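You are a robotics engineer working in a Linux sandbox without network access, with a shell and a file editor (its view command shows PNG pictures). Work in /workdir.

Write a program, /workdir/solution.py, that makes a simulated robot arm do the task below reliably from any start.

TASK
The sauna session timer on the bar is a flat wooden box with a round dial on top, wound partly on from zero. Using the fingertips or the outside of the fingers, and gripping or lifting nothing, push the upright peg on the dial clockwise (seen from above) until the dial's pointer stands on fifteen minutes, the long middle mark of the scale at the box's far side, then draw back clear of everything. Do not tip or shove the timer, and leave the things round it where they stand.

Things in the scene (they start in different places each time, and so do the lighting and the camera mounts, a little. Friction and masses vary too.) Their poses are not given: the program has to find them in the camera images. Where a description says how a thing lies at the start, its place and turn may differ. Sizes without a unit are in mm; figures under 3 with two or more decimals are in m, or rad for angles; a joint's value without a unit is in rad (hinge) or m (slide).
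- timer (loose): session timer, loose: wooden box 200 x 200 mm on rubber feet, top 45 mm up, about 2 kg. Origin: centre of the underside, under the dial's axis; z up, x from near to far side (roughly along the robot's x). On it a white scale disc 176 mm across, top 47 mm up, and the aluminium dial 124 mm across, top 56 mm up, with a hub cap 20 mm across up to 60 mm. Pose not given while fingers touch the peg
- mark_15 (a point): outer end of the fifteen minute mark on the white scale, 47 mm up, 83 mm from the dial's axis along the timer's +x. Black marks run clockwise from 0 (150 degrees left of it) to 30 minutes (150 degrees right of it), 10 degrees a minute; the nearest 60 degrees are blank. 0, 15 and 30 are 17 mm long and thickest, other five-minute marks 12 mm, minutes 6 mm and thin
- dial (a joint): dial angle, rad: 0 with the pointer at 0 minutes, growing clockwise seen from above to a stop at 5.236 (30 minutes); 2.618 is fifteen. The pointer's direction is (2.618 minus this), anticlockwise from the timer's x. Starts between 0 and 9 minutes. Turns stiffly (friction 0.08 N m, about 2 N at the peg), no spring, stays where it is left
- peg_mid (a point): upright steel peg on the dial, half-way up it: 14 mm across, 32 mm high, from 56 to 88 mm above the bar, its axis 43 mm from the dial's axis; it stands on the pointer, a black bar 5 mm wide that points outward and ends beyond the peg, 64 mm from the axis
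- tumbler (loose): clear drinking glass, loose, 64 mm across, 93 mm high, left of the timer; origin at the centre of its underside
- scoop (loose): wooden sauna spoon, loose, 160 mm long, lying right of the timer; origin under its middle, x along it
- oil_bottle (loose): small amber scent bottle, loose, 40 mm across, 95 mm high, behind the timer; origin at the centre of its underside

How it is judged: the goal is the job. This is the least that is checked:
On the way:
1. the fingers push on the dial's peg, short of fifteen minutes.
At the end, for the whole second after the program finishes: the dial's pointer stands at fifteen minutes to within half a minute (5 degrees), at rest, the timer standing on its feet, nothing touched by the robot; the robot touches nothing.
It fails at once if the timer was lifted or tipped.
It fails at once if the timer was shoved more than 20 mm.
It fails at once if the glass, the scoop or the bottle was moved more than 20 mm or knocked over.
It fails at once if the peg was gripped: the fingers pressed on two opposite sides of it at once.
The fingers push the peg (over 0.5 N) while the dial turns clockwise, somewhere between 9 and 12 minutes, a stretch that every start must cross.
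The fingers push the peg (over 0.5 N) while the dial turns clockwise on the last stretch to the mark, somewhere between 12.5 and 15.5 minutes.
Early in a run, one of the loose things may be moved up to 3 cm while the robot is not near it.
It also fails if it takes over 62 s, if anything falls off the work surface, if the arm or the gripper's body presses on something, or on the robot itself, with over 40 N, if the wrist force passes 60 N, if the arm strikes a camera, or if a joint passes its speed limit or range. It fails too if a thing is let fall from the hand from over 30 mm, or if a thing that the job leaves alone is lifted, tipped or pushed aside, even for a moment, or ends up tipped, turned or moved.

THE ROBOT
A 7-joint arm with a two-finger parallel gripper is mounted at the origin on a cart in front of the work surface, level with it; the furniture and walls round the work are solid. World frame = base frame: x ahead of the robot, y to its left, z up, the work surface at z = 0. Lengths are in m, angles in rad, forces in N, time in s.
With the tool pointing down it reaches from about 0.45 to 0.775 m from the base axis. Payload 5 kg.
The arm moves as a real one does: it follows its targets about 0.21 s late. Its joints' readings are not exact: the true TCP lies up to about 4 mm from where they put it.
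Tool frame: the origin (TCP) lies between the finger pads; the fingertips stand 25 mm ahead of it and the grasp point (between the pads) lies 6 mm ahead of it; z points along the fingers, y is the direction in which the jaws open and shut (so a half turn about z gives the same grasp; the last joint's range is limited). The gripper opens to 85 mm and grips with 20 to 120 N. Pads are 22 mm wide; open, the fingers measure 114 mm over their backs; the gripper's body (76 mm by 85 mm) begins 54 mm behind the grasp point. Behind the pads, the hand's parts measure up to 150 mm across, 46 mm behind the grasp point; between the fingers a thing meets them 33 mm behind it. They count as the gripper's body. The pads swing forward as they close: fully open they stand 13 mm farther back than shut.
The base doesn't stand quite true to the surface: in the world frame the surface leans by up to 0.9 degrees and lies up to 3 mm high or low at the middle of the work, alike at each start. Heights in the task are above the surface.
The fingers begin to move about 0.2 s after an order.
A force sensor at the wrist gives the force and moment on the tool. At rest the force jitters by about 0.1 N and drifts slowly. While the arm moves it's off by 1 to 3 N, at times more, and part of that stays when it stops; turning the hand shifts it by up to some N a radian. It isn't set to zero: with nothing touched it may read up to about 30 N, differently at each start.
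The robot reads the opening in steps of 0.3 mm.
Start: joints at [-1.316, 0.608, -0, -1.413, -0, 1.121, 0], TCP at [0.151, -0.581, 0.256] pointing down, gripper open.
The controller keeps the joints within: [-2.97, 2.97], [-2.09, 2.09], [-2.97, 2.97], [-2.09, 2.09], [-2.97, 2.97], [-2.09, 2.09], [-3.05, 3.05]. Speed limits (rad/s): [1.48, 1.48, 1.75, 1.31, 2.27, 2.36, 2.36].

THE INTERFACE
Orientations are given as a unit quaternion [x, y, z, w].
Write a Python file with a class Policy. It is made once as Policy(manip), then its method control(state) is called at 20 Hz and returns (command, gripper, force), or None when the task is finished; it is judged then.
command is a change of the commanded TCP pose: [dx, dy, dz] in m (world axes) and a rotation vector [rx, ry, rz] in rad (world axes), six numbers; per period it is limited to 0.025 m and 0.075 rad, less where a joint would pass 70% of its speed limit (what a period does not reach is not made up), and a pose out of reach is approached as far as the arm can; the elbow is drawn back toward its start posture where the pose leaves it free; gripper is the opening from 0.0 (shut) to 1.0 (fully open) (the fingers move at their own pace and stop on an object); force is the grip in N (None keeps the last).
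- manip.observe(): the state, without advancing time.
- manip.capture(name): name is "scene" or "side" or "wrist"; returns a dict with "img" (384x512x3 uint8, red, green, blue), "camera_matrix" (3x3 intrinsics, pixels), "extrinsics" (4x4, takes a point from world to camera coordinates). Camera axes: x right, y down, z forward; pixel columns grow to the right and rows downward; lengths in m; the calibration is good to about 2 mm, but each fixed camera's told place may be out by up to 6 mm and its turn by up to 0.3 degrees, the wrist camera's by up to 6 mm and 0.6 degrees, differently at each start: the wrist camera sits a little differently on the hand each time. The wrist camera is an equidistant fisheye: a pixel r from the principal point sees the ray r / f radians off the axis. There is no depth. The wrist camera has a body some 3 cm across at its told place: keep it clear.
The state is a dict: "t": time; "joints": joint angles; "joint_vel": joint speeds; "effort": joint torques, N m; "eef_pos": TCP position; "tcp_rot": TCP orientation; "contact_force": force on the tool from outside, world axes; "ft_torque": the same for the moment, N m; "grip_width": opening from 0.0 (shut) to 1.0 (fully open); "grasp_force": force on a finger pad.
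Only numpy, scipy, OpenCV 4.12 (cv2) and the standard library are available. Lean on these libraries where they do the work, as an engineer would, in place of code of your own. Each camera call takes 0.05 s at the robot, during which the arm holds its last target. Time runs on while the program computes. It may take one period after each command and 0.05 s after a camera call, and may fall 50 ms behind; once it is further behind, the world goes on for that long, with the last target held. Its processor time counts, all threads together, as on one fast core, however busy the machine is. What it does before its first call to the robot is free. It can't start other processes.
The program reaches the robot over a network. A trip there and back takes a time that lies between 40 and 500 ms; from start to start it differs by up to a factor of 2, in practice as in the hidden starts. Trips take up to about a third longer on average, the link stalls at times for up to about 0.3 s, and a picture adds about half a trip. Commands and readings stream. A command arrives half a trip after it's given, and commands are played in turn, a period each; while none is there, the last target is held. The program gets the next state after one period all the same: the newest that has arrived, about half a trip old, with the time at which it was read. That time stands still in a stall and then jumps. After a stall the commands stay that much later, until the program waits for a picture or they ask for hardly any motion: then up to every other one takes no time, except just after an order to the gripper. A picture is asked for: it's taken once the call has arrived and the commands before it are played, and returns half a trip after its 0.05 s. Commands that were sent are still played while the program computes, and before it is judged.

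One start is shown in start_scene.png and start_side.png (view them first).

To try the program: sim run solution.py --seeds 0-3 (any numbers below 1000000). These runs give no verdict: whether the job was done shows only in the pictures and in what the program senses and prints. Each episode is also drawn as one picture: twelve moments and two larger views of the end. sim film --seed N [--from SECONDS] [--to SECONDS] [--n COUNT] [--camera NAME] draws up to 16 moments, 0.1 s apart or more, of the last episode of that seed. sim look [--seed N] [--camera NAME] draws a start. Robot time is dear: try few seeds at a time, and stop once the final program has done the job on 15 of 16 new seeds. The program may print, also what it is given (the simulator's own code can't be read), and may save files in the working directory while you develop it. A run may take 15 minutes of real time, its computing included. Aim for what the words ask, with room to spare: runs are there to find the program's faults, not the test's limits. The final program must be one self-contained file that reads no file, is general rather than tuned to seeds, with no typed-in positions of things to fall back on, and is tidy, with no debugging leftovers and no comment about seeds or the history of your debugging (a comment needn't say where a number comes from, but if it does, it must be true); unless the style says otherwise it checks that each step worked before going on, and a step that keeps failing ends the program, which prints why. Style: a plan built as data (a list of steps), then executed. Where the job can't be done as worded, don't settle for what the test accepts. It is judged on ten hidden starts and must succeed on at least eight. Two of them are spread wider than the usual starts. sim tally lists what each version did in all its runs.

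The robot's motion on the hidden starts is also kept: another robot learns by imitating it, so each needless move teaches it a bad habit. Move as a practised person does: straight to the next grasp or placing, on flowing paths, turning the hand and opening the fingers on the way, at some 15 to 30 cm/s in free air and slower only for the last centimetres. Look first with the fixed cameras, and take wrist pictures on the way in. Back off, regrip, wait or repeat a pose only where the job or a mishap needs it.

View /workdir/start_scene.png

View /workdir/start_side.png

```bash
cd /workdir; ls -la; sim --help; sim run --help; sim look --help; sim film --help; python -V; nproc
```

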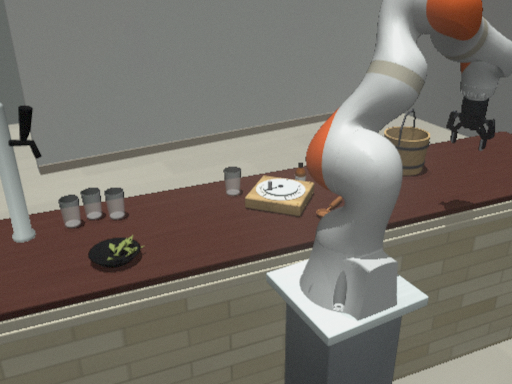

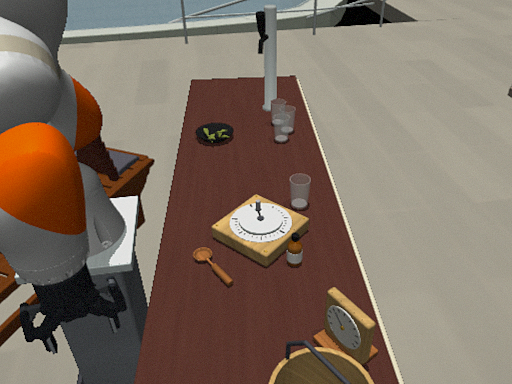

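```text
total 632
drwxr-xr-x  3 agent agent   4096 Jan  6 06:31 .
drwxr-xr-x 23 root  root    4096 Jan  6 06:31 ..
drwxr-xr-x  2 agent agent   4096 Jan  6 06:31 pics
-rw-r--r--  1 agent agent 290121 Jan  1  1970 start_scene.png
-rw-r--r--  1 agent agent 340304 Jan  1  1970 start_side.png
usage: sim [-h] {run,look,film,tally} ...

positional arguments:
  {run,look,film,tally}

options:
  -h, --help            show this help message and exit
usage: sim run [-h] [--seeds SEEDS] [--film] program

positional arguments:
  program

options:
  -h, --help     show this help message and exit
  --seeds SEEDS
  --film
usage: sim look [-h] [--seed SEED] [--camera CAMERA]

options:
  -h, --help       show this help message and exit
  --seed SEED
  --camera CAMERA
usage: sim film [-h] [--seed SEED] [--from START] [--to STOP] [--n N]
                [--camera CAMERA]

options:
  -h, --help       show this help message and exit
  --seed SEED
  --from START
  --to STOP
  --n N
  --camera CAMERA
Python 3.13.15
4
```

```bash
cd /workdir; sim look --seed 1; sim look --seed 2 --camera wrist; sim look --seed 3 --camera side; ls -la pics; sim tally; python -c "import cv2,scipy;print(cv2.__version__,scipy.__version__)"; pip list 2>/dev/null
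```

```text
picture: /workdir/pics/look_1.png
picture: /workdir/pics/look_2.png
picture: /workdir/pics/look_3.png
total 800
drwxr-xr-x 2 agent agent   4096 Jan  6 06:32 .
drwxr-xr-x 3 agent agent   4096 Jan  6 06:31 ..
-rw-r--r-- 1 agent agent 283761 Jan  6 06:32 look_1.png
-rw-r--r-- 1 agent agent 185103 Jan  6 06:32 look_2.png
-rw-r--r-- 1 agent agent 335531 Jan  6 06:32 look_3.png
no runs yet
4.12.0 1.16.1
```

View /workdir/pics/look_1.png

View /workdir/pics/look_2.png

View /workdir/pics/look_3.png

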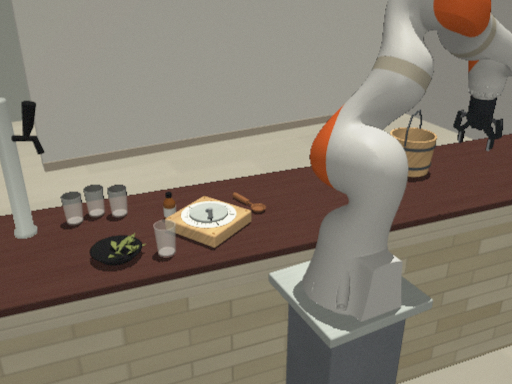

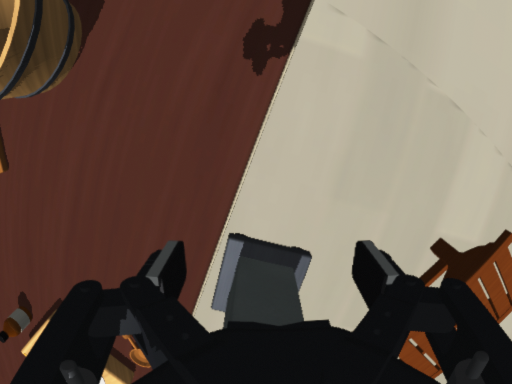

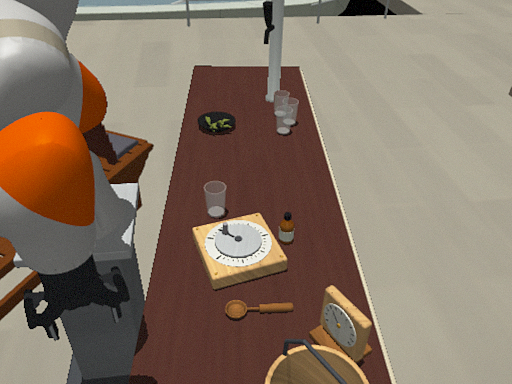

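```bash
cd /workdir; mkdir -p data; cat > probe.py <<'E'
import numpy as np, pickle, time, os
class Policy:
    def __init__(s, m): s.m=m
    def control(s, st):
        d={'st':st}
        for n in ('scene','side','wrist'):
            d[n]=s.m.capture(n); print(n, s.m.observe()['t'])
        k=len([f for f in os.listdir('data') if f.startswith('p')])
        pickle.dump(d,open(f'data/p{k}_{os.getpid()}.pkl','wb'))
        np.set_printoptions(precision=4,suppress=True)
        print(st)
        for n in ('scene','side','wrist'): print(n,d[n]['camera_matrix'],np.linalg.inv(d[n]['extrinsics']),sep='\n')
        return None
E
sim run probe.py --seeds 0-3; ls data
for i in 4 5 6 7 8 9 10 11 12 13 14 15; do sim look --seed $i --camera side >/dev/null; done
python -c "
import cv2,numpy as np
im=[cv2.imread(f'pics/look_{i}.png') for i in range(4,16)]
cv2.imwrite('pics/m.png',np.vstack([np.hstack(im[i:i+4]) for i in (0,4,8)]))"
```

View /workdir/pics/m.png

```text
seed 0: ran (1.69 s)
  peaks (forces smoothed over 0.04 s; joint_speed as a share of its limit): {'wrist_N': 0.02, 'joint_speed': 0.0}
  printed:
    scene 0.1083
    side 0.2333
    wrist 0.3667
    {'t': 0.0, 'joints': array([-1.316 ,  0.6078,  0.    , -1.4132, -0.    ,  1.1206,  0.    ]), 'joint_vel': array([-0.0009, -0.0005, -0.0007,  0.0003, -0.    ,  0.0015,  0.0002]), 'effort': array([  0.1938, -58.3572,  -0.377 ,  23.8817,  -0.6311,  -0.0058,
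             0.0049]), 'eef_pos': array([ 0.1512, -0.5806,  0.2563]), 'tcp_rot': array([ 0.7912, -0.6115, -0.    , -0.    ]), 'contact_force': array([  4.1093,   7.8109, -13.0778]), 'ft_torque': array([ 0.2708, -0.014 ,  0.0748]), 'grasp_force': 0.0, 'grip_width': 1.0012177985948476}
    scene
    [[510.9118   0.     253.7684]
     [  0.     510.9118 187.0265]
     [  0.       0.       1.    ]]
    [[-0.4826 -0.3681  0.7947 -0.8926]
     [-0.8756  0.2233 -0.4283  0.7197]
     [-0.0198 -0.9026 -0.4301  0.8136]
     [ 0.      0.      0.      1.    ]]
    side
    [[448.8772   0.     257.1582]
     [  0.     448.8772 187.8353]
     [  0.       0.       1.    ]]
    [[ 0.9866 -0.1126  0.1182  0.352 ]
     [-0.1621 -0.5864  0.7937 -1.0556]
     [-0.0201 -0.8022 -0.5968  0.8536]
     [ 0.      0.      0.      1.    ]]
    wrist
    [[297.3186   0.     255.2993]
     [  0.     297.3186 189.737 ]
     [  0.       0.       1.    ]]
    [[-0.9678 -0.2432 -0.0654  0.1728]
     [-0.2518  0.9342  0.2526 -0.6426]
     [-0.0003  0.2609 -0.9654  0.3741]
     [ 0.      0.      0.      1.    ]]
seed 1: ran (1.63 s)
  peaks (forces smoothed over 0.04 s; joint_speed as a share of its limit): {'wrist_N': 0.02, 'joint_speed': 0.0}
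  printed:
    scene 0.0917
    side 0.2083
    wrist 0.3167
    {'t': 0.0, 'joints': array([-1.316 ,  0.6078,  0.    , -1.4132,  0.    ,  1.1206, -0.    ]), 'joint_vel': array([-0.0007, -0.0002,  0.0008,  0.001 ,  0.0001,  0.0009,  0.0005]), 'effort': array([  0.1945, -58.3518,  -0.3744,  23.888 ,  -0.6263,  -0.0037,
             0.0049]), 'eef_pos': array([ 0.1512, -0.5806,  0.2563]), 'tcp_rot': array([ 0.7912, -0.6115, -0.    , -0.    ]), 'contact_force': array([ 1.1391, -7.5085, -3.374 ]), 'ft_torque': array([ 0.0224, -0.0158,  0.0261]), 'grasp_force': 0.0, 'grip_width': 1.0012177985948476}
    scene
    [[510.9118   0.     253.7684]
     [  0.     510.9118 187.0265]
     [  0.       0.       1.    ]]
    [[-0.4586 -0.381   0.8028 -0.8764]
     [-0.8886  0.1954 -0.4149  0.7381]
     [ 0.0012 -0.9037 -0.4282  0.8162]
     [ 0.      0.      0.      1.    ]]
    side
    [[448.8772   0.     257.1582]
     [  0.     448.8772 187.8353]
     [  0.       0.       1.    ]]
    [[ 0.9898 -0.0961  0.1052  0.3697]
     [-0.1422 -0.6149  0.7757 -1.0504]
     [-0.0099 -0.7827 -0.6223  0.8767]
     [ 0.      0.      0.      1.    ]]
    wrist
    [[297.3186   0.     255.2993]
     [  0.     297.3186 189.737 ]
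     [  0.       0.       1.    ]]
    [[-0.9678 -0.2432 -0.0654  0.1728]
     [-0.2518  0.9342  0.2526 -0.6426]
     [-0.0003  0.2609 -0.9654  0.3741]
     [ 0.      0.      0.      1.    ]]
seed 2: ran (1.63 s)
  peaks (forces smoothed over 0.04 s; joint_speed as a share of its limit): {'wrist_N': 0.02, 'joint_speed': 0.0}
  printed:
    scene 0.0917
    side 0.2083
    wrist 0.3167
    {'t': 0.0, 'joints': array([-1.316 ,  0.6078,  0.    , -1.4132, -0.    ,  1.1206,  0.    ]), 'joint_vel': array([ 0.0005,  0.0001,  0.0005, -0.0003, -0.    ,  0.0005,  0.0002]), 'effort': array([  0.1937, -58.3567,  -0.3824,  23.8816,  -0.6296,  -0.0054,
            -0.0008]), 'eef_pos': array([ 0.1512, -0.5806,  0.2563]), 'tcp_rot': array([ 0.7912, -0.6115, -0.    , -0.    ]), 'contact_force': array([ -0.308 ,  -2.8102, -11.2395]), 'ft_torque': array([ 0.049 , -0.1684,  0.0394]), 'grasp_force': 0.0, 'grip_width': 1.0012177985948476}
    scene
    [[510.9118   0.     253.7684]
     [  0.     510.9118 187.0265]
     [  0.       0.       1.    ]]
    [[-0.463  -0.3859  0.7979 -0.8973]
     [-0.8863  0.194  -0.4205  0.7195]
     [ 0.0075 -0.9019 -0.4319  0.8222]
     [ 0.      0.      0.      1.    ]]
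    side
    [[448.8772   0.     257.1582]
     [  0.     448.8772 187.8353]
     [  0.       0.       1.    ]]
    [[ 0.9884 -0.1007  0.1139  0.3747]
     [-0.1514 -0.582   0.7989 -1.0555]
     [-0.0142 -0.8069 -0.5905  0.8718]
     [ 0.      0.      0.      1.    ]]
    wrist
    [[297.3186   0.     255.2993]
     [  0.     297.3186 189.737 ]
     [  0.       0.       1.    ]]
    [[-0.9678 -0.2432 -0.0654  0.1728]
     [-0.2518  0.9342  0.2526 -0.6426]
     [-0.0003  0.2609 -0.9654  0.3741]
     [ 0.      0.      0.      1.    ]]
seed 3: ran (1.7 s)
  peaks (forces smoothed over 0.04 s; joint_speed as a share of its limit): {'wrist_N': 0.02, 'joint_speed': 0.0}
  printed:
    scene 0.1083
    side 0.2417
    wrist 0.375
    {'t': 0.0, 'joints': array([-1.316 ,  0.6078, -0.    , -1.4132,  0.    ,  1.1206,  0.    ]), 'joint_vel': array([ 0.0001,  0.0003, -0.0002, -0.0001, -0.0004, -0.0002,  0.0001]), 'effort': array([  0.1992, -58.3544,  -0.3796,  23.8767,  -0.6298,  -0.0023,
             0.006 ]), 'eef_pos': array([ 0.1512, -0.5806,  0.2563]), 'tcp_rot': array([ 0.7912, -0.6115, -0.    , -0.    ]), 'contact_force': array([3.7057, 0.0335, 0.4406]), 'ft_torque': array([-0.0056, -0.0505,  0.026 ]), 'grasp_force': 0.0, 'grip_width': 1.0012177985948476}
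    scene
    [[510.9118   0.     253.7684]
     [  0.     510.9118 187.0265]
     [  0.       0.       1.    ]]
    [[-0.4477 -0.393   0.8032 -0.8877]
     [-0.8937  0.1674 -0.4163  0.7312]
     [ 0.0291 -0.9042 -0.4262  0.8264]
     [ 0.      0.      0.      1.    ]]
    side
    [[448.8772   0.     257.1582]
     [  0.     448.8772 187.8353]
     [  0.       0.       1.    ]]
    [[ 0.9896 -0.0678  0.127   0.3517]
     [-0.1421 -0.6003  0.787  -1.058 ]
     [ 0.0229 -0.7969 -0.6037  0.8686]
     [ 0.      0.      0.      1.    ]]
    wrist
    [[297.3186   0.     255.2993]
     [  0.     297.3186 189.737 ]
     [  0.       0.       1.    ]]
    [[-0.9678 -0.2432 -0.0654  0.1728]
     [-0.2518  0.9342  0.2526 -0.6426]
     [-0.0003  0.2609 -0.9654  0.3741]
     [ 0.      0.      0.      1.    ]]
4 run
p0_941.pkl
p1_944.pkl
p2_940.pkl
p3_942.pkl
```

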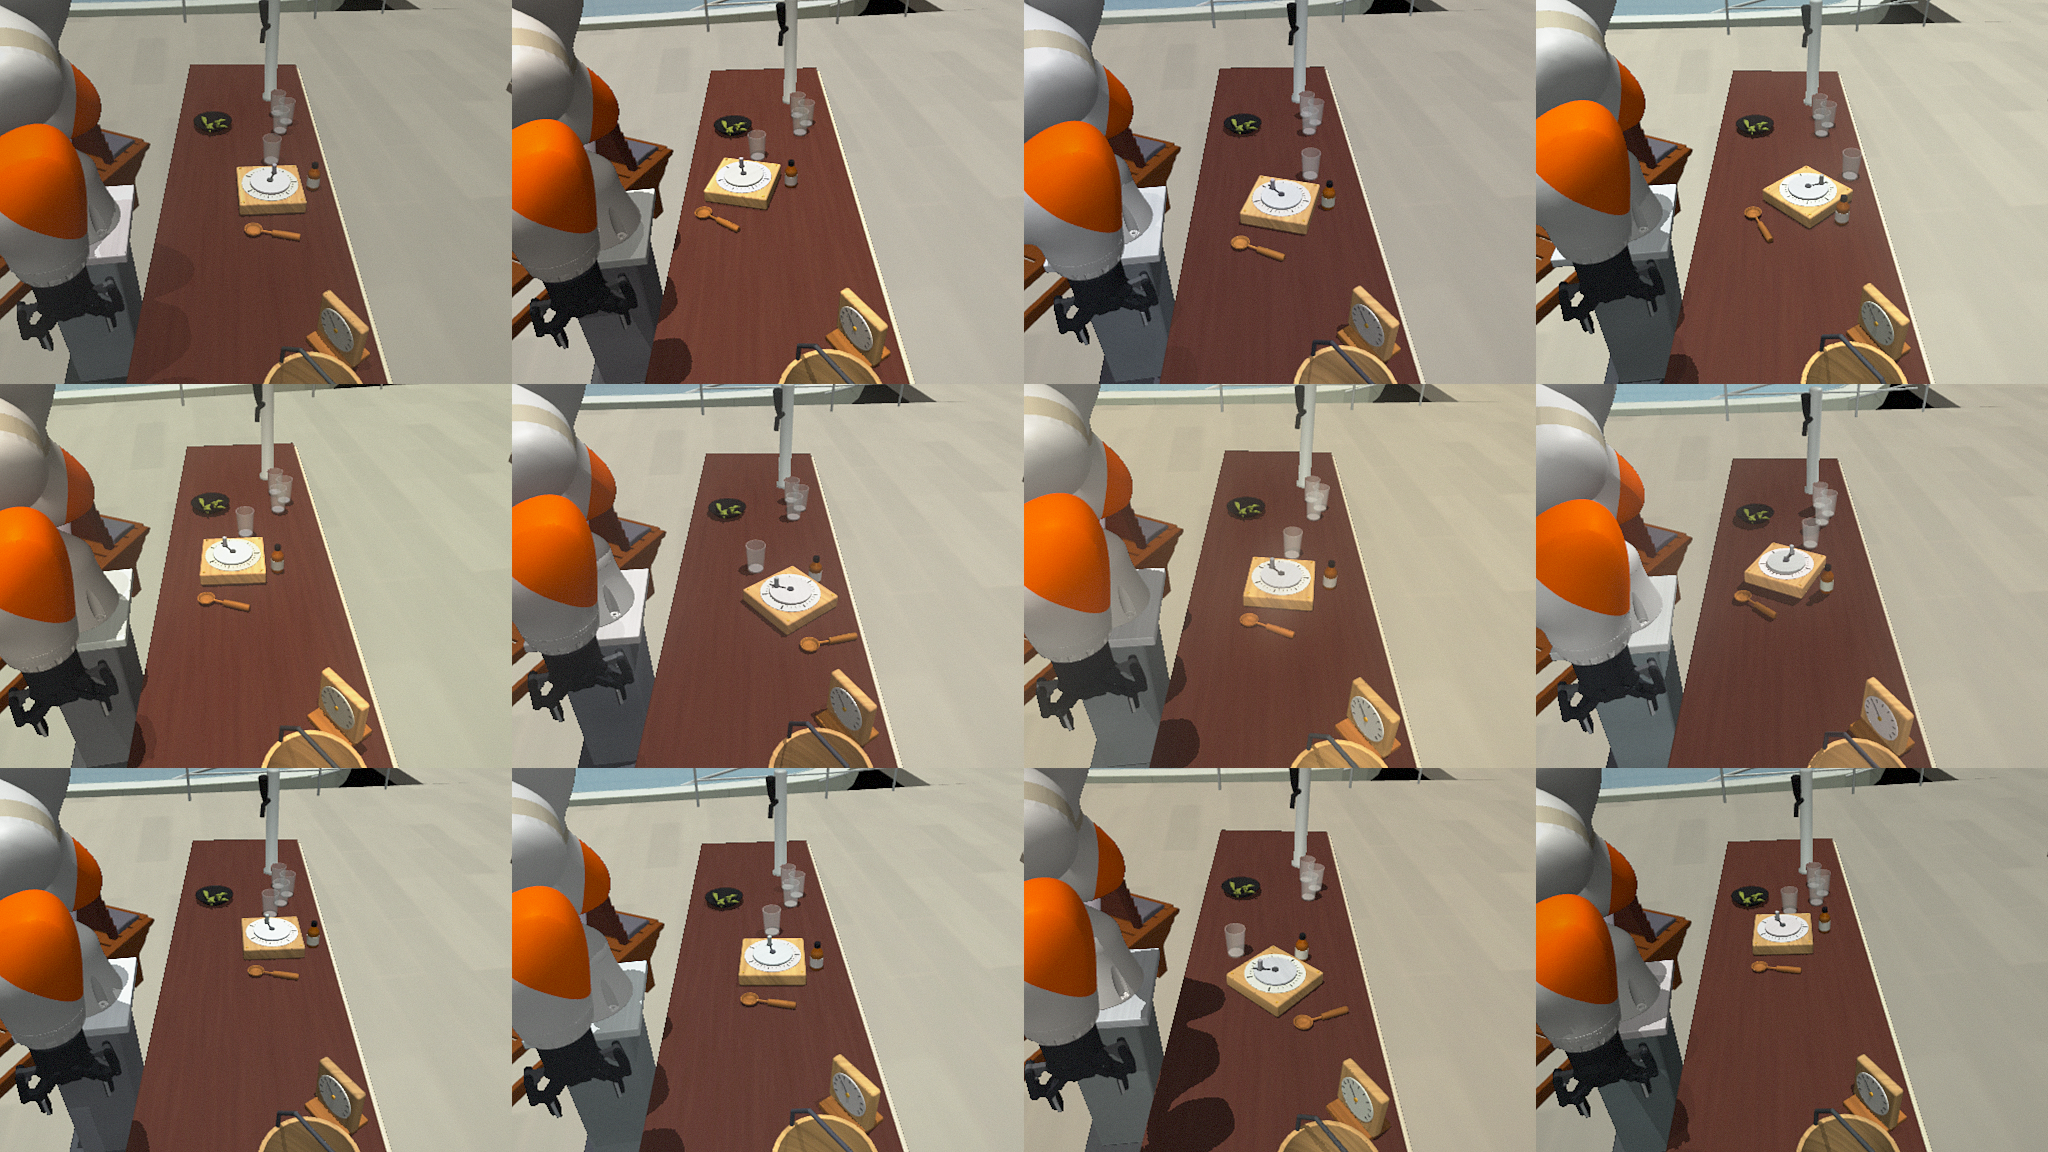

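```bash
cd /workdir; cat > t1.py <<'E'
import pickle,glob,cv2,numpy as np
def proj(c,P):
    E=c['extrinsics'];K=c['camera_matrix'];p=P@E[:3,:3].T+E[:3,3]
    return (p[...,:2]/p[...,2:]*K[0,0]+K[:2,2]).astype(np.float32)
def ray(c,uv):
    T=np.linalg.inv(c['extrinsics']);d=T[:3,:3]@np.linalg.inv(c['camera_matrix'])@[*uv,1];return T[:3,3],d/np.linalg.norm(d)
rows=[]
for f in sorted(glob.glob('data/p*')):
    d=pickle.load(open(f,'rb'));r=[]
    for n in('side','scene'):
        X,Y=np.meshgrid(np.arange(.3,.9,.0015),np.arange(.45,-.8,-.0015))
        u=proj(d[n],np.dstack([X,Y,X*0+.047]))
        r.append(cv2.remap(d[n]['img'],u,None,cv2.INTER_CUBIC)[...,::-1])
    rows+=r
cv2.imwrite('pics/m.png',np.hstack(rows[:6]))
d=pickle.load(open(glob.glob('data/p1*')[0],'rb'))
cv2.imwrite('pics/a.png',np.hstack([cv2.resize(d[n]['img'][...,::-1],None,fx=2,fy=2) for n in('side','scene')]))
E
python t1.py
```

View /workdir/pics/m.png

View /workdir/pics/a.png

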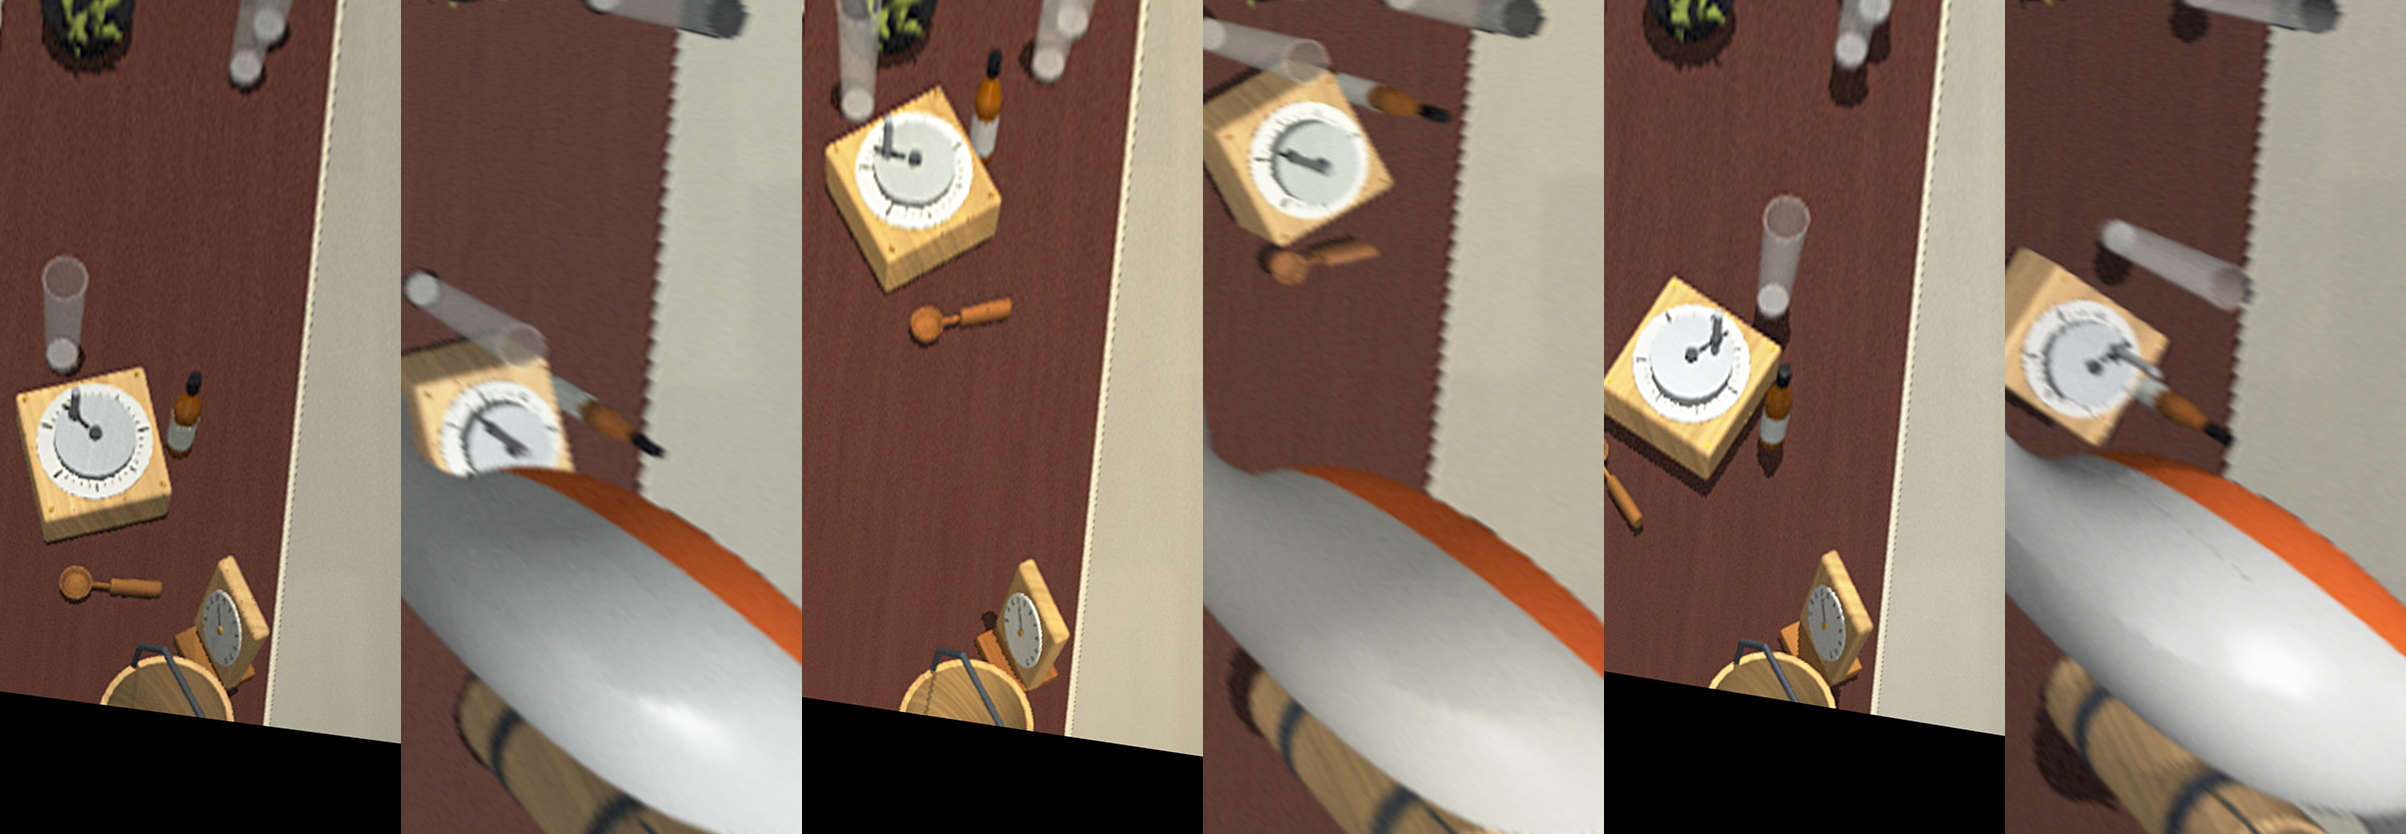

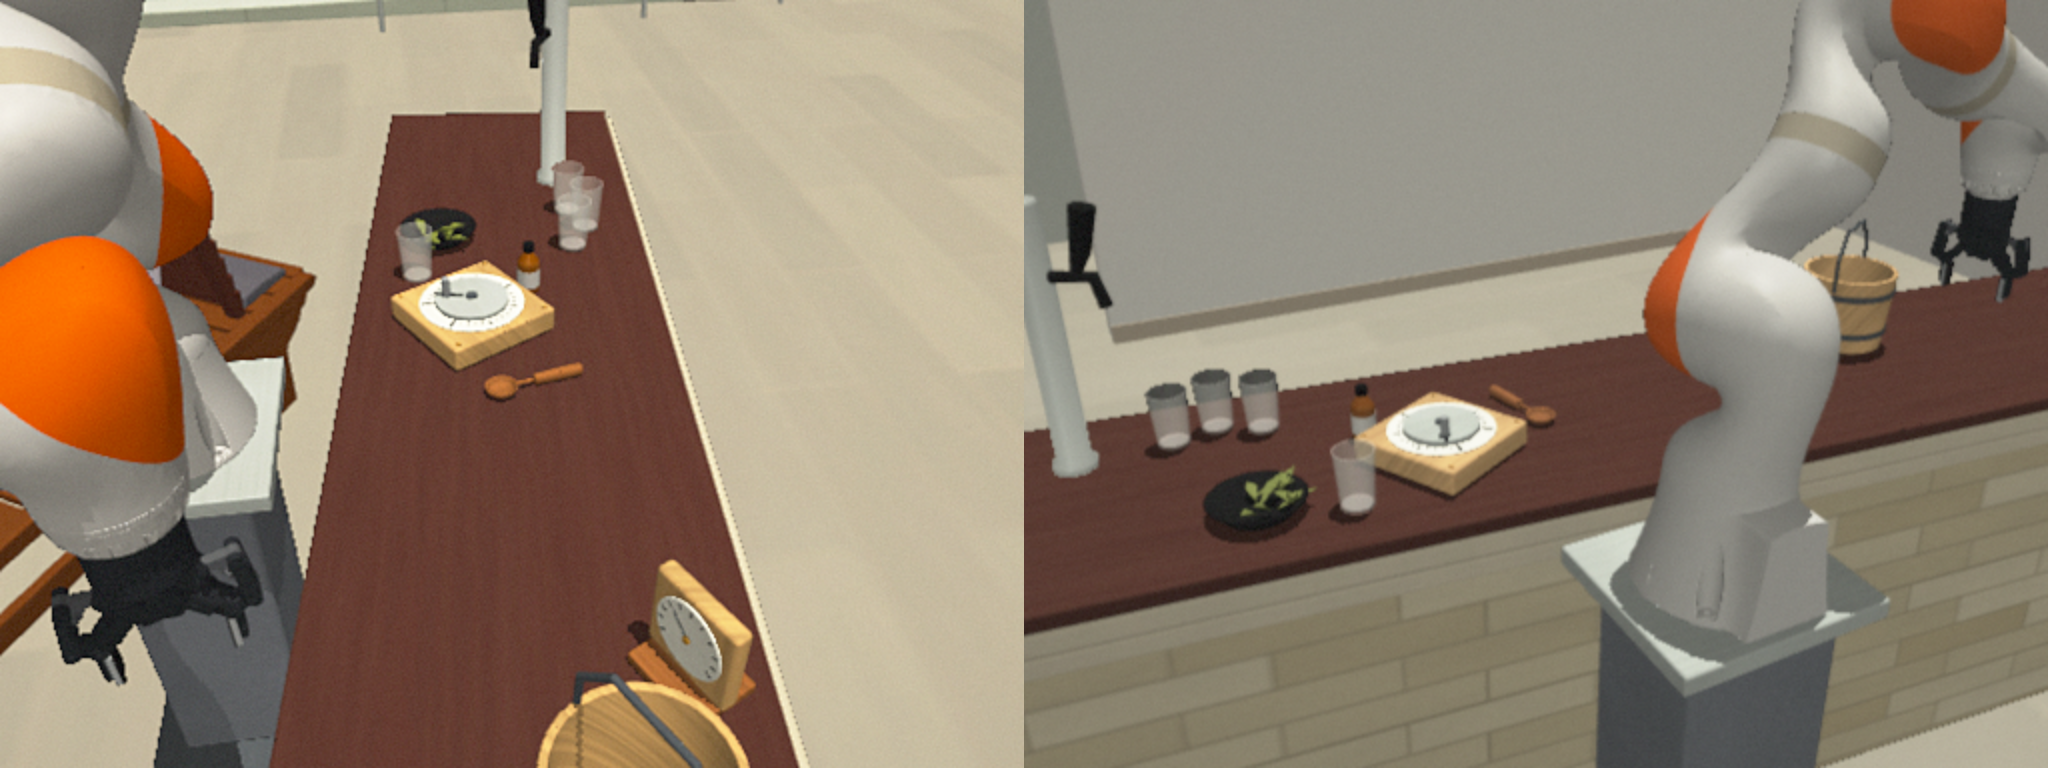

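```bash
cd /workdir; cat > probe2.py <<'E'
import numpy as np, pickle, os, cv2
from scipy.spatial.transform import Rotation as Rot
def proj(c,P):
    E=c['extrinsics'];K=c['camera_matrix'];p=P@E[:3,:3].T+E[:3,3]
    return (p[...,:2]/p[...,2:]*K[0,0]+K[:2,2]).astype(np.float32)
def coarse(c):
    s=.004;X,Y=np.meshgrid(np.arange(.2,.95,s),np.arange(-.55,.6,s))
    im=cv2.remap(c['img'],proj(c,np.dstack([X,Y,X*0+.047])),None,1).astype(np.float32)
    g=np.arange(-25,26)*s;r=np.hypot(*np.meshgrid(g,g))
    f=lambda a,m:cv2.filter2D(a,-1,(m/m.sum()).astype(np.float32))
    warm=im[...,0]-im[...,2]
    sc=np.minimum(f(im[...,2]-warm,r<.085),2*f(warm,(r>.09)&(r<.1)))+f(im[...,2]-warm,r<.085)-f(im[...,2]-warm,(r>.09)&(r<.1))
    i=np.unravel_index(sc.argmax(),sc.shape);C=np.array([X[i],Y[i],0])
    a=np.radians(np.arange(-75,285,2.))[:,None];rr=np.linspace(.014,.058,20)
    P=C+np.dstack([rr*np.cos(a),rr*np.sin(a),a*rr*0+.057])
    v=cv2.remap(c['img'],proj(c,P),None,1).mean((1,2))
    return C,a[v.argmin(),0],sc.max()
def pose(p,h):
    r=np.hypot(*p[:2]);lean=np.arcsin((np.clip(r,.44,.75)-r)/.3)
    R=Rot.from_rotvec(lean*np.array([-p[1],p[0],0])/r)*Rot.from_euler('xz',[np.pi,h])
    return p-R.apply([0,0,.016]),R
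class Policy:
    def __init__(s,m): s.m=m;s.g=None;s.log=[];s.pics=[]
    def control(s,st):
        s.st=st
        if s.g is None: s.g=s.run()
        return next(s.g,None)
    def go(s,w):
        p,R=pose(w[:3],w[3]);c=np.r_[p-s.p,(R*s.R.inv()).as_rotvec()];s.p,s.R=p,R
        s.log.append((s.st,p,R.as_quat()));return c,0.,20
    def pic(s,n):
        c=s.m.capture(n);s.pics.append((n,c,s.m.observe()));return c
    def run(s):
        s.p=s.st['eef_pos'].copy();s.R=Rot.from_quat(s.st['tcp_rot'])
        C,a,sc=coarse(s.pic('side'));print(C,np.degrees(a),sc)
        h=a-np.pi/2;g=C+.043*np.array([np.cos(a),np.sin(a),0])-.03*np.array([np.cos(h),np.sin(h),0])
        x=s.R.apply([1,0,0]);A=np.array([np.hypot(*s.p[:2]),np.arctan2(s.p[1],s.p[0]),s.p[2]-.016,np.arctan2(x[1],x[0])])
        B=np.array([np.hypot(*g[:2]),np.arctan2(g[1],g[0]),.135,h])
        for t in np.linspace(0,1,80):
            q=A+(B-A)*(3*t*t-2*t**3);w=np.array([q[0]*np.cos(q[1]),q[0]*np.sin(q[1]),q[2],q[3]])
            yield s.go(w)
            if abs(t-.82)<.007: s.pic('wrist')
        s.pic('wrist')
        for i in range(12): yield s.go(w)
        s.pic('wrist')
        for i in range(10): w[2]-=.002; yield s.go(w)
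        for i in range(14): yield s.go(w)
        s.pic('wrist');s.pic('side');s.pic('scene')
        pickle.dump((s.log,s.pics),open(f'data/h_{C[0]:.3f}_{C[1]:.3f}.pkl','wb'))
E
python -c "
from probe2 import *
import glob
for f in sorted(glob.glob('data/p*')):
    d=pickle.load(open(f,'rb'))
    for n in('side','scene'): C,a,s=coarse(d[n]);print(n,C,np.degrees(a),s)
"
```

```text
side [ 0.44 -0.21  0.  ] 137.0 375.3622
scene [ 0.8  -0.55  0.  ] 65.0 269.8631
side [0.468 0.194 0.   ] 163.0 407.07596
scene [0.456 0.21  0.   ] 165.0 319.6145
side [ 0.432 -0.094  0.   ] 33.0 417.51587
scene [ 0.812 -0.55   0.   ] 71.0 318.4283
side [ 0.516 -0.186  0.   ] 13.0 410.53525
scene [ 0.792 -0.55   0.   ] 71.0 280.73148
```

```bash
cd /workdir; sim run probe2.py --seeds 1-2; cat > t2.py <<'E'
import pickle,glob,cv2,numpy as np
from scipy.spatial.transform import Rotation as Rot
np.set_printoptions(precision=4,suppress=True,linewidth=170)
rows=[]
for f in sorted(glob.glob('data/h_*')):
    log,pics=pickle.load(open(f,'rb'))
    rows.append(np.hstack([c['img'][...,::-1] for n,c,s in pics if n=='wrist']))
    for st,p,q in log[::4]: print(round(st['t'],2),p,(st['eef_pos']-p)*1e3,np.degrees((Rot.from_quat(st['tcp_rot'])*Rot.from_quat(q).inv()).as_rotvec()).round(1),st['contact_force'].round(1),round(st['grip_width'],3))
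    print(st['joints'])
    for n,c,s in pics:
        if n=='wrist':
            T=np.linalg.inv(c['extrinsics']);R=Rot.from_quat(s['tcp_rot']);print(s['t'],R.inv().apply(T[:3,3]-s['eef_pos']),(R.inv()*Rot.from_matrix(T[:3,:3])).as_quat())
cv2.imwrite('pics/m.png',np.vstack(rows))
E
python t2.py
```

View /workdir/pics/m.png

```text
seed 1: ran (7.9 s)
  peaks (forces smoothed over 0.04 s; joint_speed as a share of its limit): {'wrist_N': 1.93, 'joint_speed': 0.34}
  printed:
    [0.468 0.194 0.   ] 163.0 406.84393
seed 2: ran (7.9 s)
  peaks (forces smoothed over 0.04 s; joint_speed as a share of its limit): {'wrist_N': 1.39, 'joint_speed': 0.28}
  printed:
    [ 0.432 -0.094  0.   ] 33.0 417.33075
seed 1 drawn, picture: /workdir/pics/film_6_1.png
seed 2 drawn, picture: /workdir/pics/film_6_2.png
2 run
0.0 [ 0.1512 -0.5806  0.2563] [-0.  0.  0.] [0. 0. 0.] [ -0.3  -2.8 -11.2] 1.001
0.29 [ 0.1562 -0.5782  0.2555] [-4.8987 -2.4147  0.7774] [ 0.   0.  -0.1] [ -0.4  -2.7 -11.2] 1.001
0.49 [ 0.1702 -0.571   0.2533] [-16.3511  -8.3618   2.6044] [-0.   0.  -0.5] [ -0.7  -3.4 -11.4] 0.763
0.69 [ 0.1917 -0.5589  0.2498] [-27.9049 -15.3702   4.5423] [-0.   0.  -0.8] [ -0.3  -2.6 -11.4] 0.407
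0.89 [ 0.2191 -0.5418  0.2451] [-37.3495 -22.8448   6.2966] [-0.   0.  -1.1] [  0.3  -4.2 -10.3] 0.039
1.09 [ 0.2504 -0.5195  0.2395] [-44.1284 -30.6786   7.8181] [-0.   0.  -1.4] [ -0.1  -3.7 -10.9] 0.0
1.29 [ 0.2837 -0.4918  0.2331] [-48.0822 -38.6545   9.095 ] [-0.   0.  -1.6] [  0.4  -5.1 -10.9] 0.0
1.49 [ 0.3172 -0.459   0.226 ] [-49.232  -46.4121  10.1261] [-0.   0.  -1.8] [  1.   -3.7 -12.3] 0.0
1.69 [ 0.3492 -0.4217  0.2185] [-47.7604 -53.4934  10.9137] [-0.  -0.  -1.9] [  0.1  -3.9 -12.3] 0.0
1.89 [ 0.3782 -0.3807  0.2106] [-44.0058 -59.4164  11.4579] [-0. -0. -2.] [-0.3 -3.3 -9.5] 0.0
2.09 [ 0.4032 -0.3372  0.2027] [-38.4535 -63.746   11.7562] [-0.  -0.  -2.1] [  0.8  -2.8 -11.5] 0.0
2.29 [ 0.4233 -0.2925  0.1947] [-31.6878 -66.1533  11.8122] [-0.  -0.  -2.1] [  1.4  -2.7 -12.4] 0.0
2.49 [ 0.4385 -0.2481  0.1869] [-24.3475 -66.454   11.625 ] [-0. -0. -2.] [ -0.7  -3.  -11.2] 0.0
2.69 [ 0.4487 -0.2054  0.1795] [-17.0687 -64.6197  11.1959] [-0. -0. -2.] [ -0.9  -3.2 -12.2] 0.0
2.89 [ 0.4547 -0.1656  0.1726] [-10.4198 -60.7514  10.5244] [-0.  -0.  -1.8] [ -1.7  -1.8 -11.8] 0.0
3.09 [ 0.4571 -0.1301  0.1663] [ -4.8657 -55.0702   9.6085] [-0.  -0.  -1.7] [  0.2  -2.  -11.2] 0.0
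3.29 [ 0.457  -0.0998  0.1609] [ -0.7185 -47.8371   8.4525] [-0.   0.  -1.5] [  0.5  -3.7 -12.1] 0.0
3.61 [ 0.4555 -0.0755  0.1566] [  1.6111 -26.1169   4.7217] [ 0.   0.  -0.8] [ -0.5  -2.3 -11.1] 0.0
3.81 [ 0.4535 -0.058   0.1533] [  2.7032 -27.0385   4.9308] [-0.  -0.  -0.9] [ -0.7  -1.7 -10.6] 0.0
4.01 [ 0.4521 -0.0478  0.1514] [  2.4799 -18.6675   3.4452] [ 0.   0.  -0.6] [  0.8  -1.7 -11.9] 0.0
4.21 [ 0.4517 -0.0454  0.151 ] [ 1.1939 -7.676   1.4437] [ 0.  -0.  -0.2] [ -0.6  -1.9 -11. ] 0.0
4.53 [ 0.4517 -0.0454  0.151 ] [ 0.0852 -0.5408  0.1033] [ 0.  0. -0.] [ -0.4  -2.5 -10.9] 0.0
4.72 [ 0.4517 -0.0454  0.151 ] [ 0.0118 -0.0832  0.0163] [ 0.  0. -0.] [  0.1  -2.8 -10.9] 0.0
4.92 [ 0.4517 -0.0454  0.149 ] [ 0.0019 -0.007   2.0025] [-0. -0.  0.] [ -0.   -2.8 -11. ] 0.0
5.24 [ 0.4517 -0.0454  0.141 ] [ 0.0342 -0.0543  9.184 ] [-0. -0. -0.] [ -0.1  -2.7 -10.9] 0.0
5.44 [ 0.4517 -0.0454  0.133 ] [ 0.0332  0.0071 11.4549] [ 0. -0. -0.] [ -0.6  -2.4 -10.8] 0.0
5.64 [ 0.4517 -0.0454  0.131 ] [0.0275 0.0066 5.8437] [ 0. -0. -0.] [ -0.2  -2.2 -11.3] 0.0
5.84 [ 0.4517 -0.0454  0.131 ] [-0.0254  0.011   1.1216] [ 0.  0. -0.] [ -0.3  -2.8 -10.9] 0.0
6.04 [ 0.4517 -0.0454  0.131 ] [-0.0098  0.0049  0.1772] [ 0.  0. -0.] [ -0.2  -2.5 -11. ] 0.0
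[-0.1694  0.5275  0.085  -1.9623 -0.0702  0.6546  0.9547]
3.5083 [ 0.0752  0.001  -0.1198] [ 0.0926  0.0934 -0.7032 -0.6987]
4.325 [ 0.0678 -0.0041 -0.1183] [ 0.0929  0.0932 -0.7015 -0.7004]
5.0417 [ 0.0654 -0.0053 -0.1178] [ 0.0929  0.0931 -0.701  -0.7009]
6.3583 [ 0.0654 -0.0053 -0.1178] [ 0.0929  0.0932 -0.701  -0.7009]
0.0 [ 0.1512 -0.5806  0.2563] [0. 0. 0.] [ 0.  0. -0.] [ 1.1 -7.5 -3.4] 1.001
0.29 [ 0.1583 -0.5776  0.2555] [-7.0372 -2.9949  0.7781] [ 0.   0.  -1.1] [ 1.1 -7.6 -3.4] 1.001
0.49 [ 0.1784 -0.5685  0.2533] [-23.4339 -10.5623   2.6019] [-0.   0.  -3.7] [ 0.4 -7.3 -2.7] 0.763
0.69 [ 0.2091 -0.5527  0.2498] [-39.8229 -20.0328   4.5378] [-0.   0.  -6.4] [ 0.6 -7.3 -4.5] 0.407
0.89 [ 0.2477 -0.5294  0.2451] [-52.8787 -30.9107   6.2831] [-0.   0.  -8.9] [ 0.6 -8.1 -3.2] 0.039
1.09 [ 0.2913 -0.4978  0.2395] [-61.6177 -43.0591   7.7914] [  0.   0. -11.] [-0.7 -6.7 -3.2] 0.0
1.29 [ 0.3365 -0.4574  0.2331] [-65.6336 -55.9839   9.0564] [  0.    0.  -12.8] [ 1.1 -7.9 -1.5] 0.0
1.49 [ 0.3801 -0.4086  0.226 ] [-64.8521 -68.84    10.0801] [  0.    0.  -14.3] [ 1.3 -6.6 -2.9] 0.0
1.69 [ 0.4194 -0.3522  0.2185] [-59.569  -80.5749  10.8591] [  0.    0.  -15.4] [ 1.2 -7.6 -3.8] 0.0
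1.89 [ 0.4517 -0.29    0.2106] [-50.4453 -90.1093  11.4007] [  0.    0.  -16.2] [ 1.3 -6.7 -1.3] 0.0
2.09 [ 0.4756 -0.2242  0.2027] [-38.5049 -96.5339  11.7011] [ -0.    0.  -16.6] [ 3.4 -5.9 -3.9] 0.0
2.29 [ 0.4901 -0.1574  0.1947] [-25.0122 -99.252   11.7608] [ -0.    0.  -16.7] [ 4.4 -4.9 -1.8] 0.0
2.49 [ 0.4955 -0.0921  0.1869] [-11.3375 -98.0663  11.5808] [ -0.    0.  -16.4] [ 3.2 -4.2 -3.5] 0.0
2.69 [ 0.4928 -0.0309  0.1795] [  1.2147 -93.1797  11.1595] [ -0.    0.  -15.8] [ 2.  -6.  -2.1] 0.0
2.89 [0.4836 0.0243 0.1726] [ 11.5431 -85.1281  10.496 ] [ -0.    0.  -14.9] [ 1.  -3.4 -3. ] 0.0
3.09 [0.4701 0.072  0.1663] [ 18.8569 -74.676    9.5895] [ -0.    0.  -13.6] [ 0.9 -4.3 -5.7] 0.0
3.29 [0.4547 0.1112 0.1609] [ 22.7157 -62.6331   8.4383] [ -0.   0. -12.] [ 1.8 -2.8 -4.8] 0.0
3.61 [0.4398 0.1417 0.1566] [ 15.9676 -32.7515   4.7321] [ 0.   0.  -6.7] [ 0.2 -3.1 -5.1] 0.0
3.81 [0.4276 0.163  0.1533] [ 18.3221 -33.0788   4.924 ] [-0. -0. -7.] [ 0.9 -4.9 -3.4] 0.0
4.01 [0.42   0.1751 0.1514] [ 13.7064 -22.3333   3.4445] [-0.   0.  -4.9] [-0.6 -3.3 -4.7] 0.0
4.21 [0.4181 0.1779 0.151 ] [ 5.9111 -9.0574  1.4451] [ 0. -0. -2.] [ 0.3 -4.4 -3.6] 0.0
4.53 [0.4181 0.1779 0.151 ] [ 0.4206 -0.6391  0.098 ] [ 0.   0.  -0.1] [ 0.6 -4.3 -3.4] 0.0
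4.72 [0.4181 0.1779 0.151 ] [ 0.0525 -0.0988  0.0047] [-0.  0. -0.] [ 0.1 -4.4 -3.3] 0.0
4.92 [0.4181 0.1779 0.149 ] [ 0.0041 -0.0084  2.0014] [-0.  0. -0.] [ 0.  -4.4 -3.3] 0.0
5.24 [0.4181 0.1779 0.141 ] [ 0.0495 -0.025   9.1743] [-0. -0. -0.] [ 0.1 -3.7 -3.3] 0.0
5.44 [0.4181 0.1779 0.133 ] [ 0.0231  0.0184 11.4449] [ 0. -0. -0.] [ 0.2 -4.5 -3.3] 0.0
5.64 [0.4181 0.1779 0.131 ] [0.0002 0.0386 5.8312] [ 0.  0. -0.] [ 0.5 -4.2 -3.6] 0.0
5.84 [0.4181 0.1779 0.131 ] [-0.0369  0.0154  1.1206] [0. 0. 0.] [ 0.2 -4.4 -3.5] 0.0
6.04 [0.4181 0.1779 0.131 ] [-0.0229  0.0423  0.1826] [0. 0. 0.] [-0.1 -4.4 -3.2] 0.0
[ 0.1204  0.5523  0.3487 -1.9612 -0.2904  0.6762 -0.6245]
3.5083 [ 0.0565  0.0111 -0.1198] [-0.0906 -0.0954  0.7183  0.6832]
4.325 [ 0.0632 -0.0017 -0.1183] [-0.0924 -0.0937  0.7051  0.6968]
5.0417 [ 0.0654 -0.0053 -0.1178] [-0.0929 -0.0931  0.701   0.7009]
6.3583 [ 0.0654 -0.0053 -0.1178] [-0.0929 -0.0932  0.701   0.7009]
```

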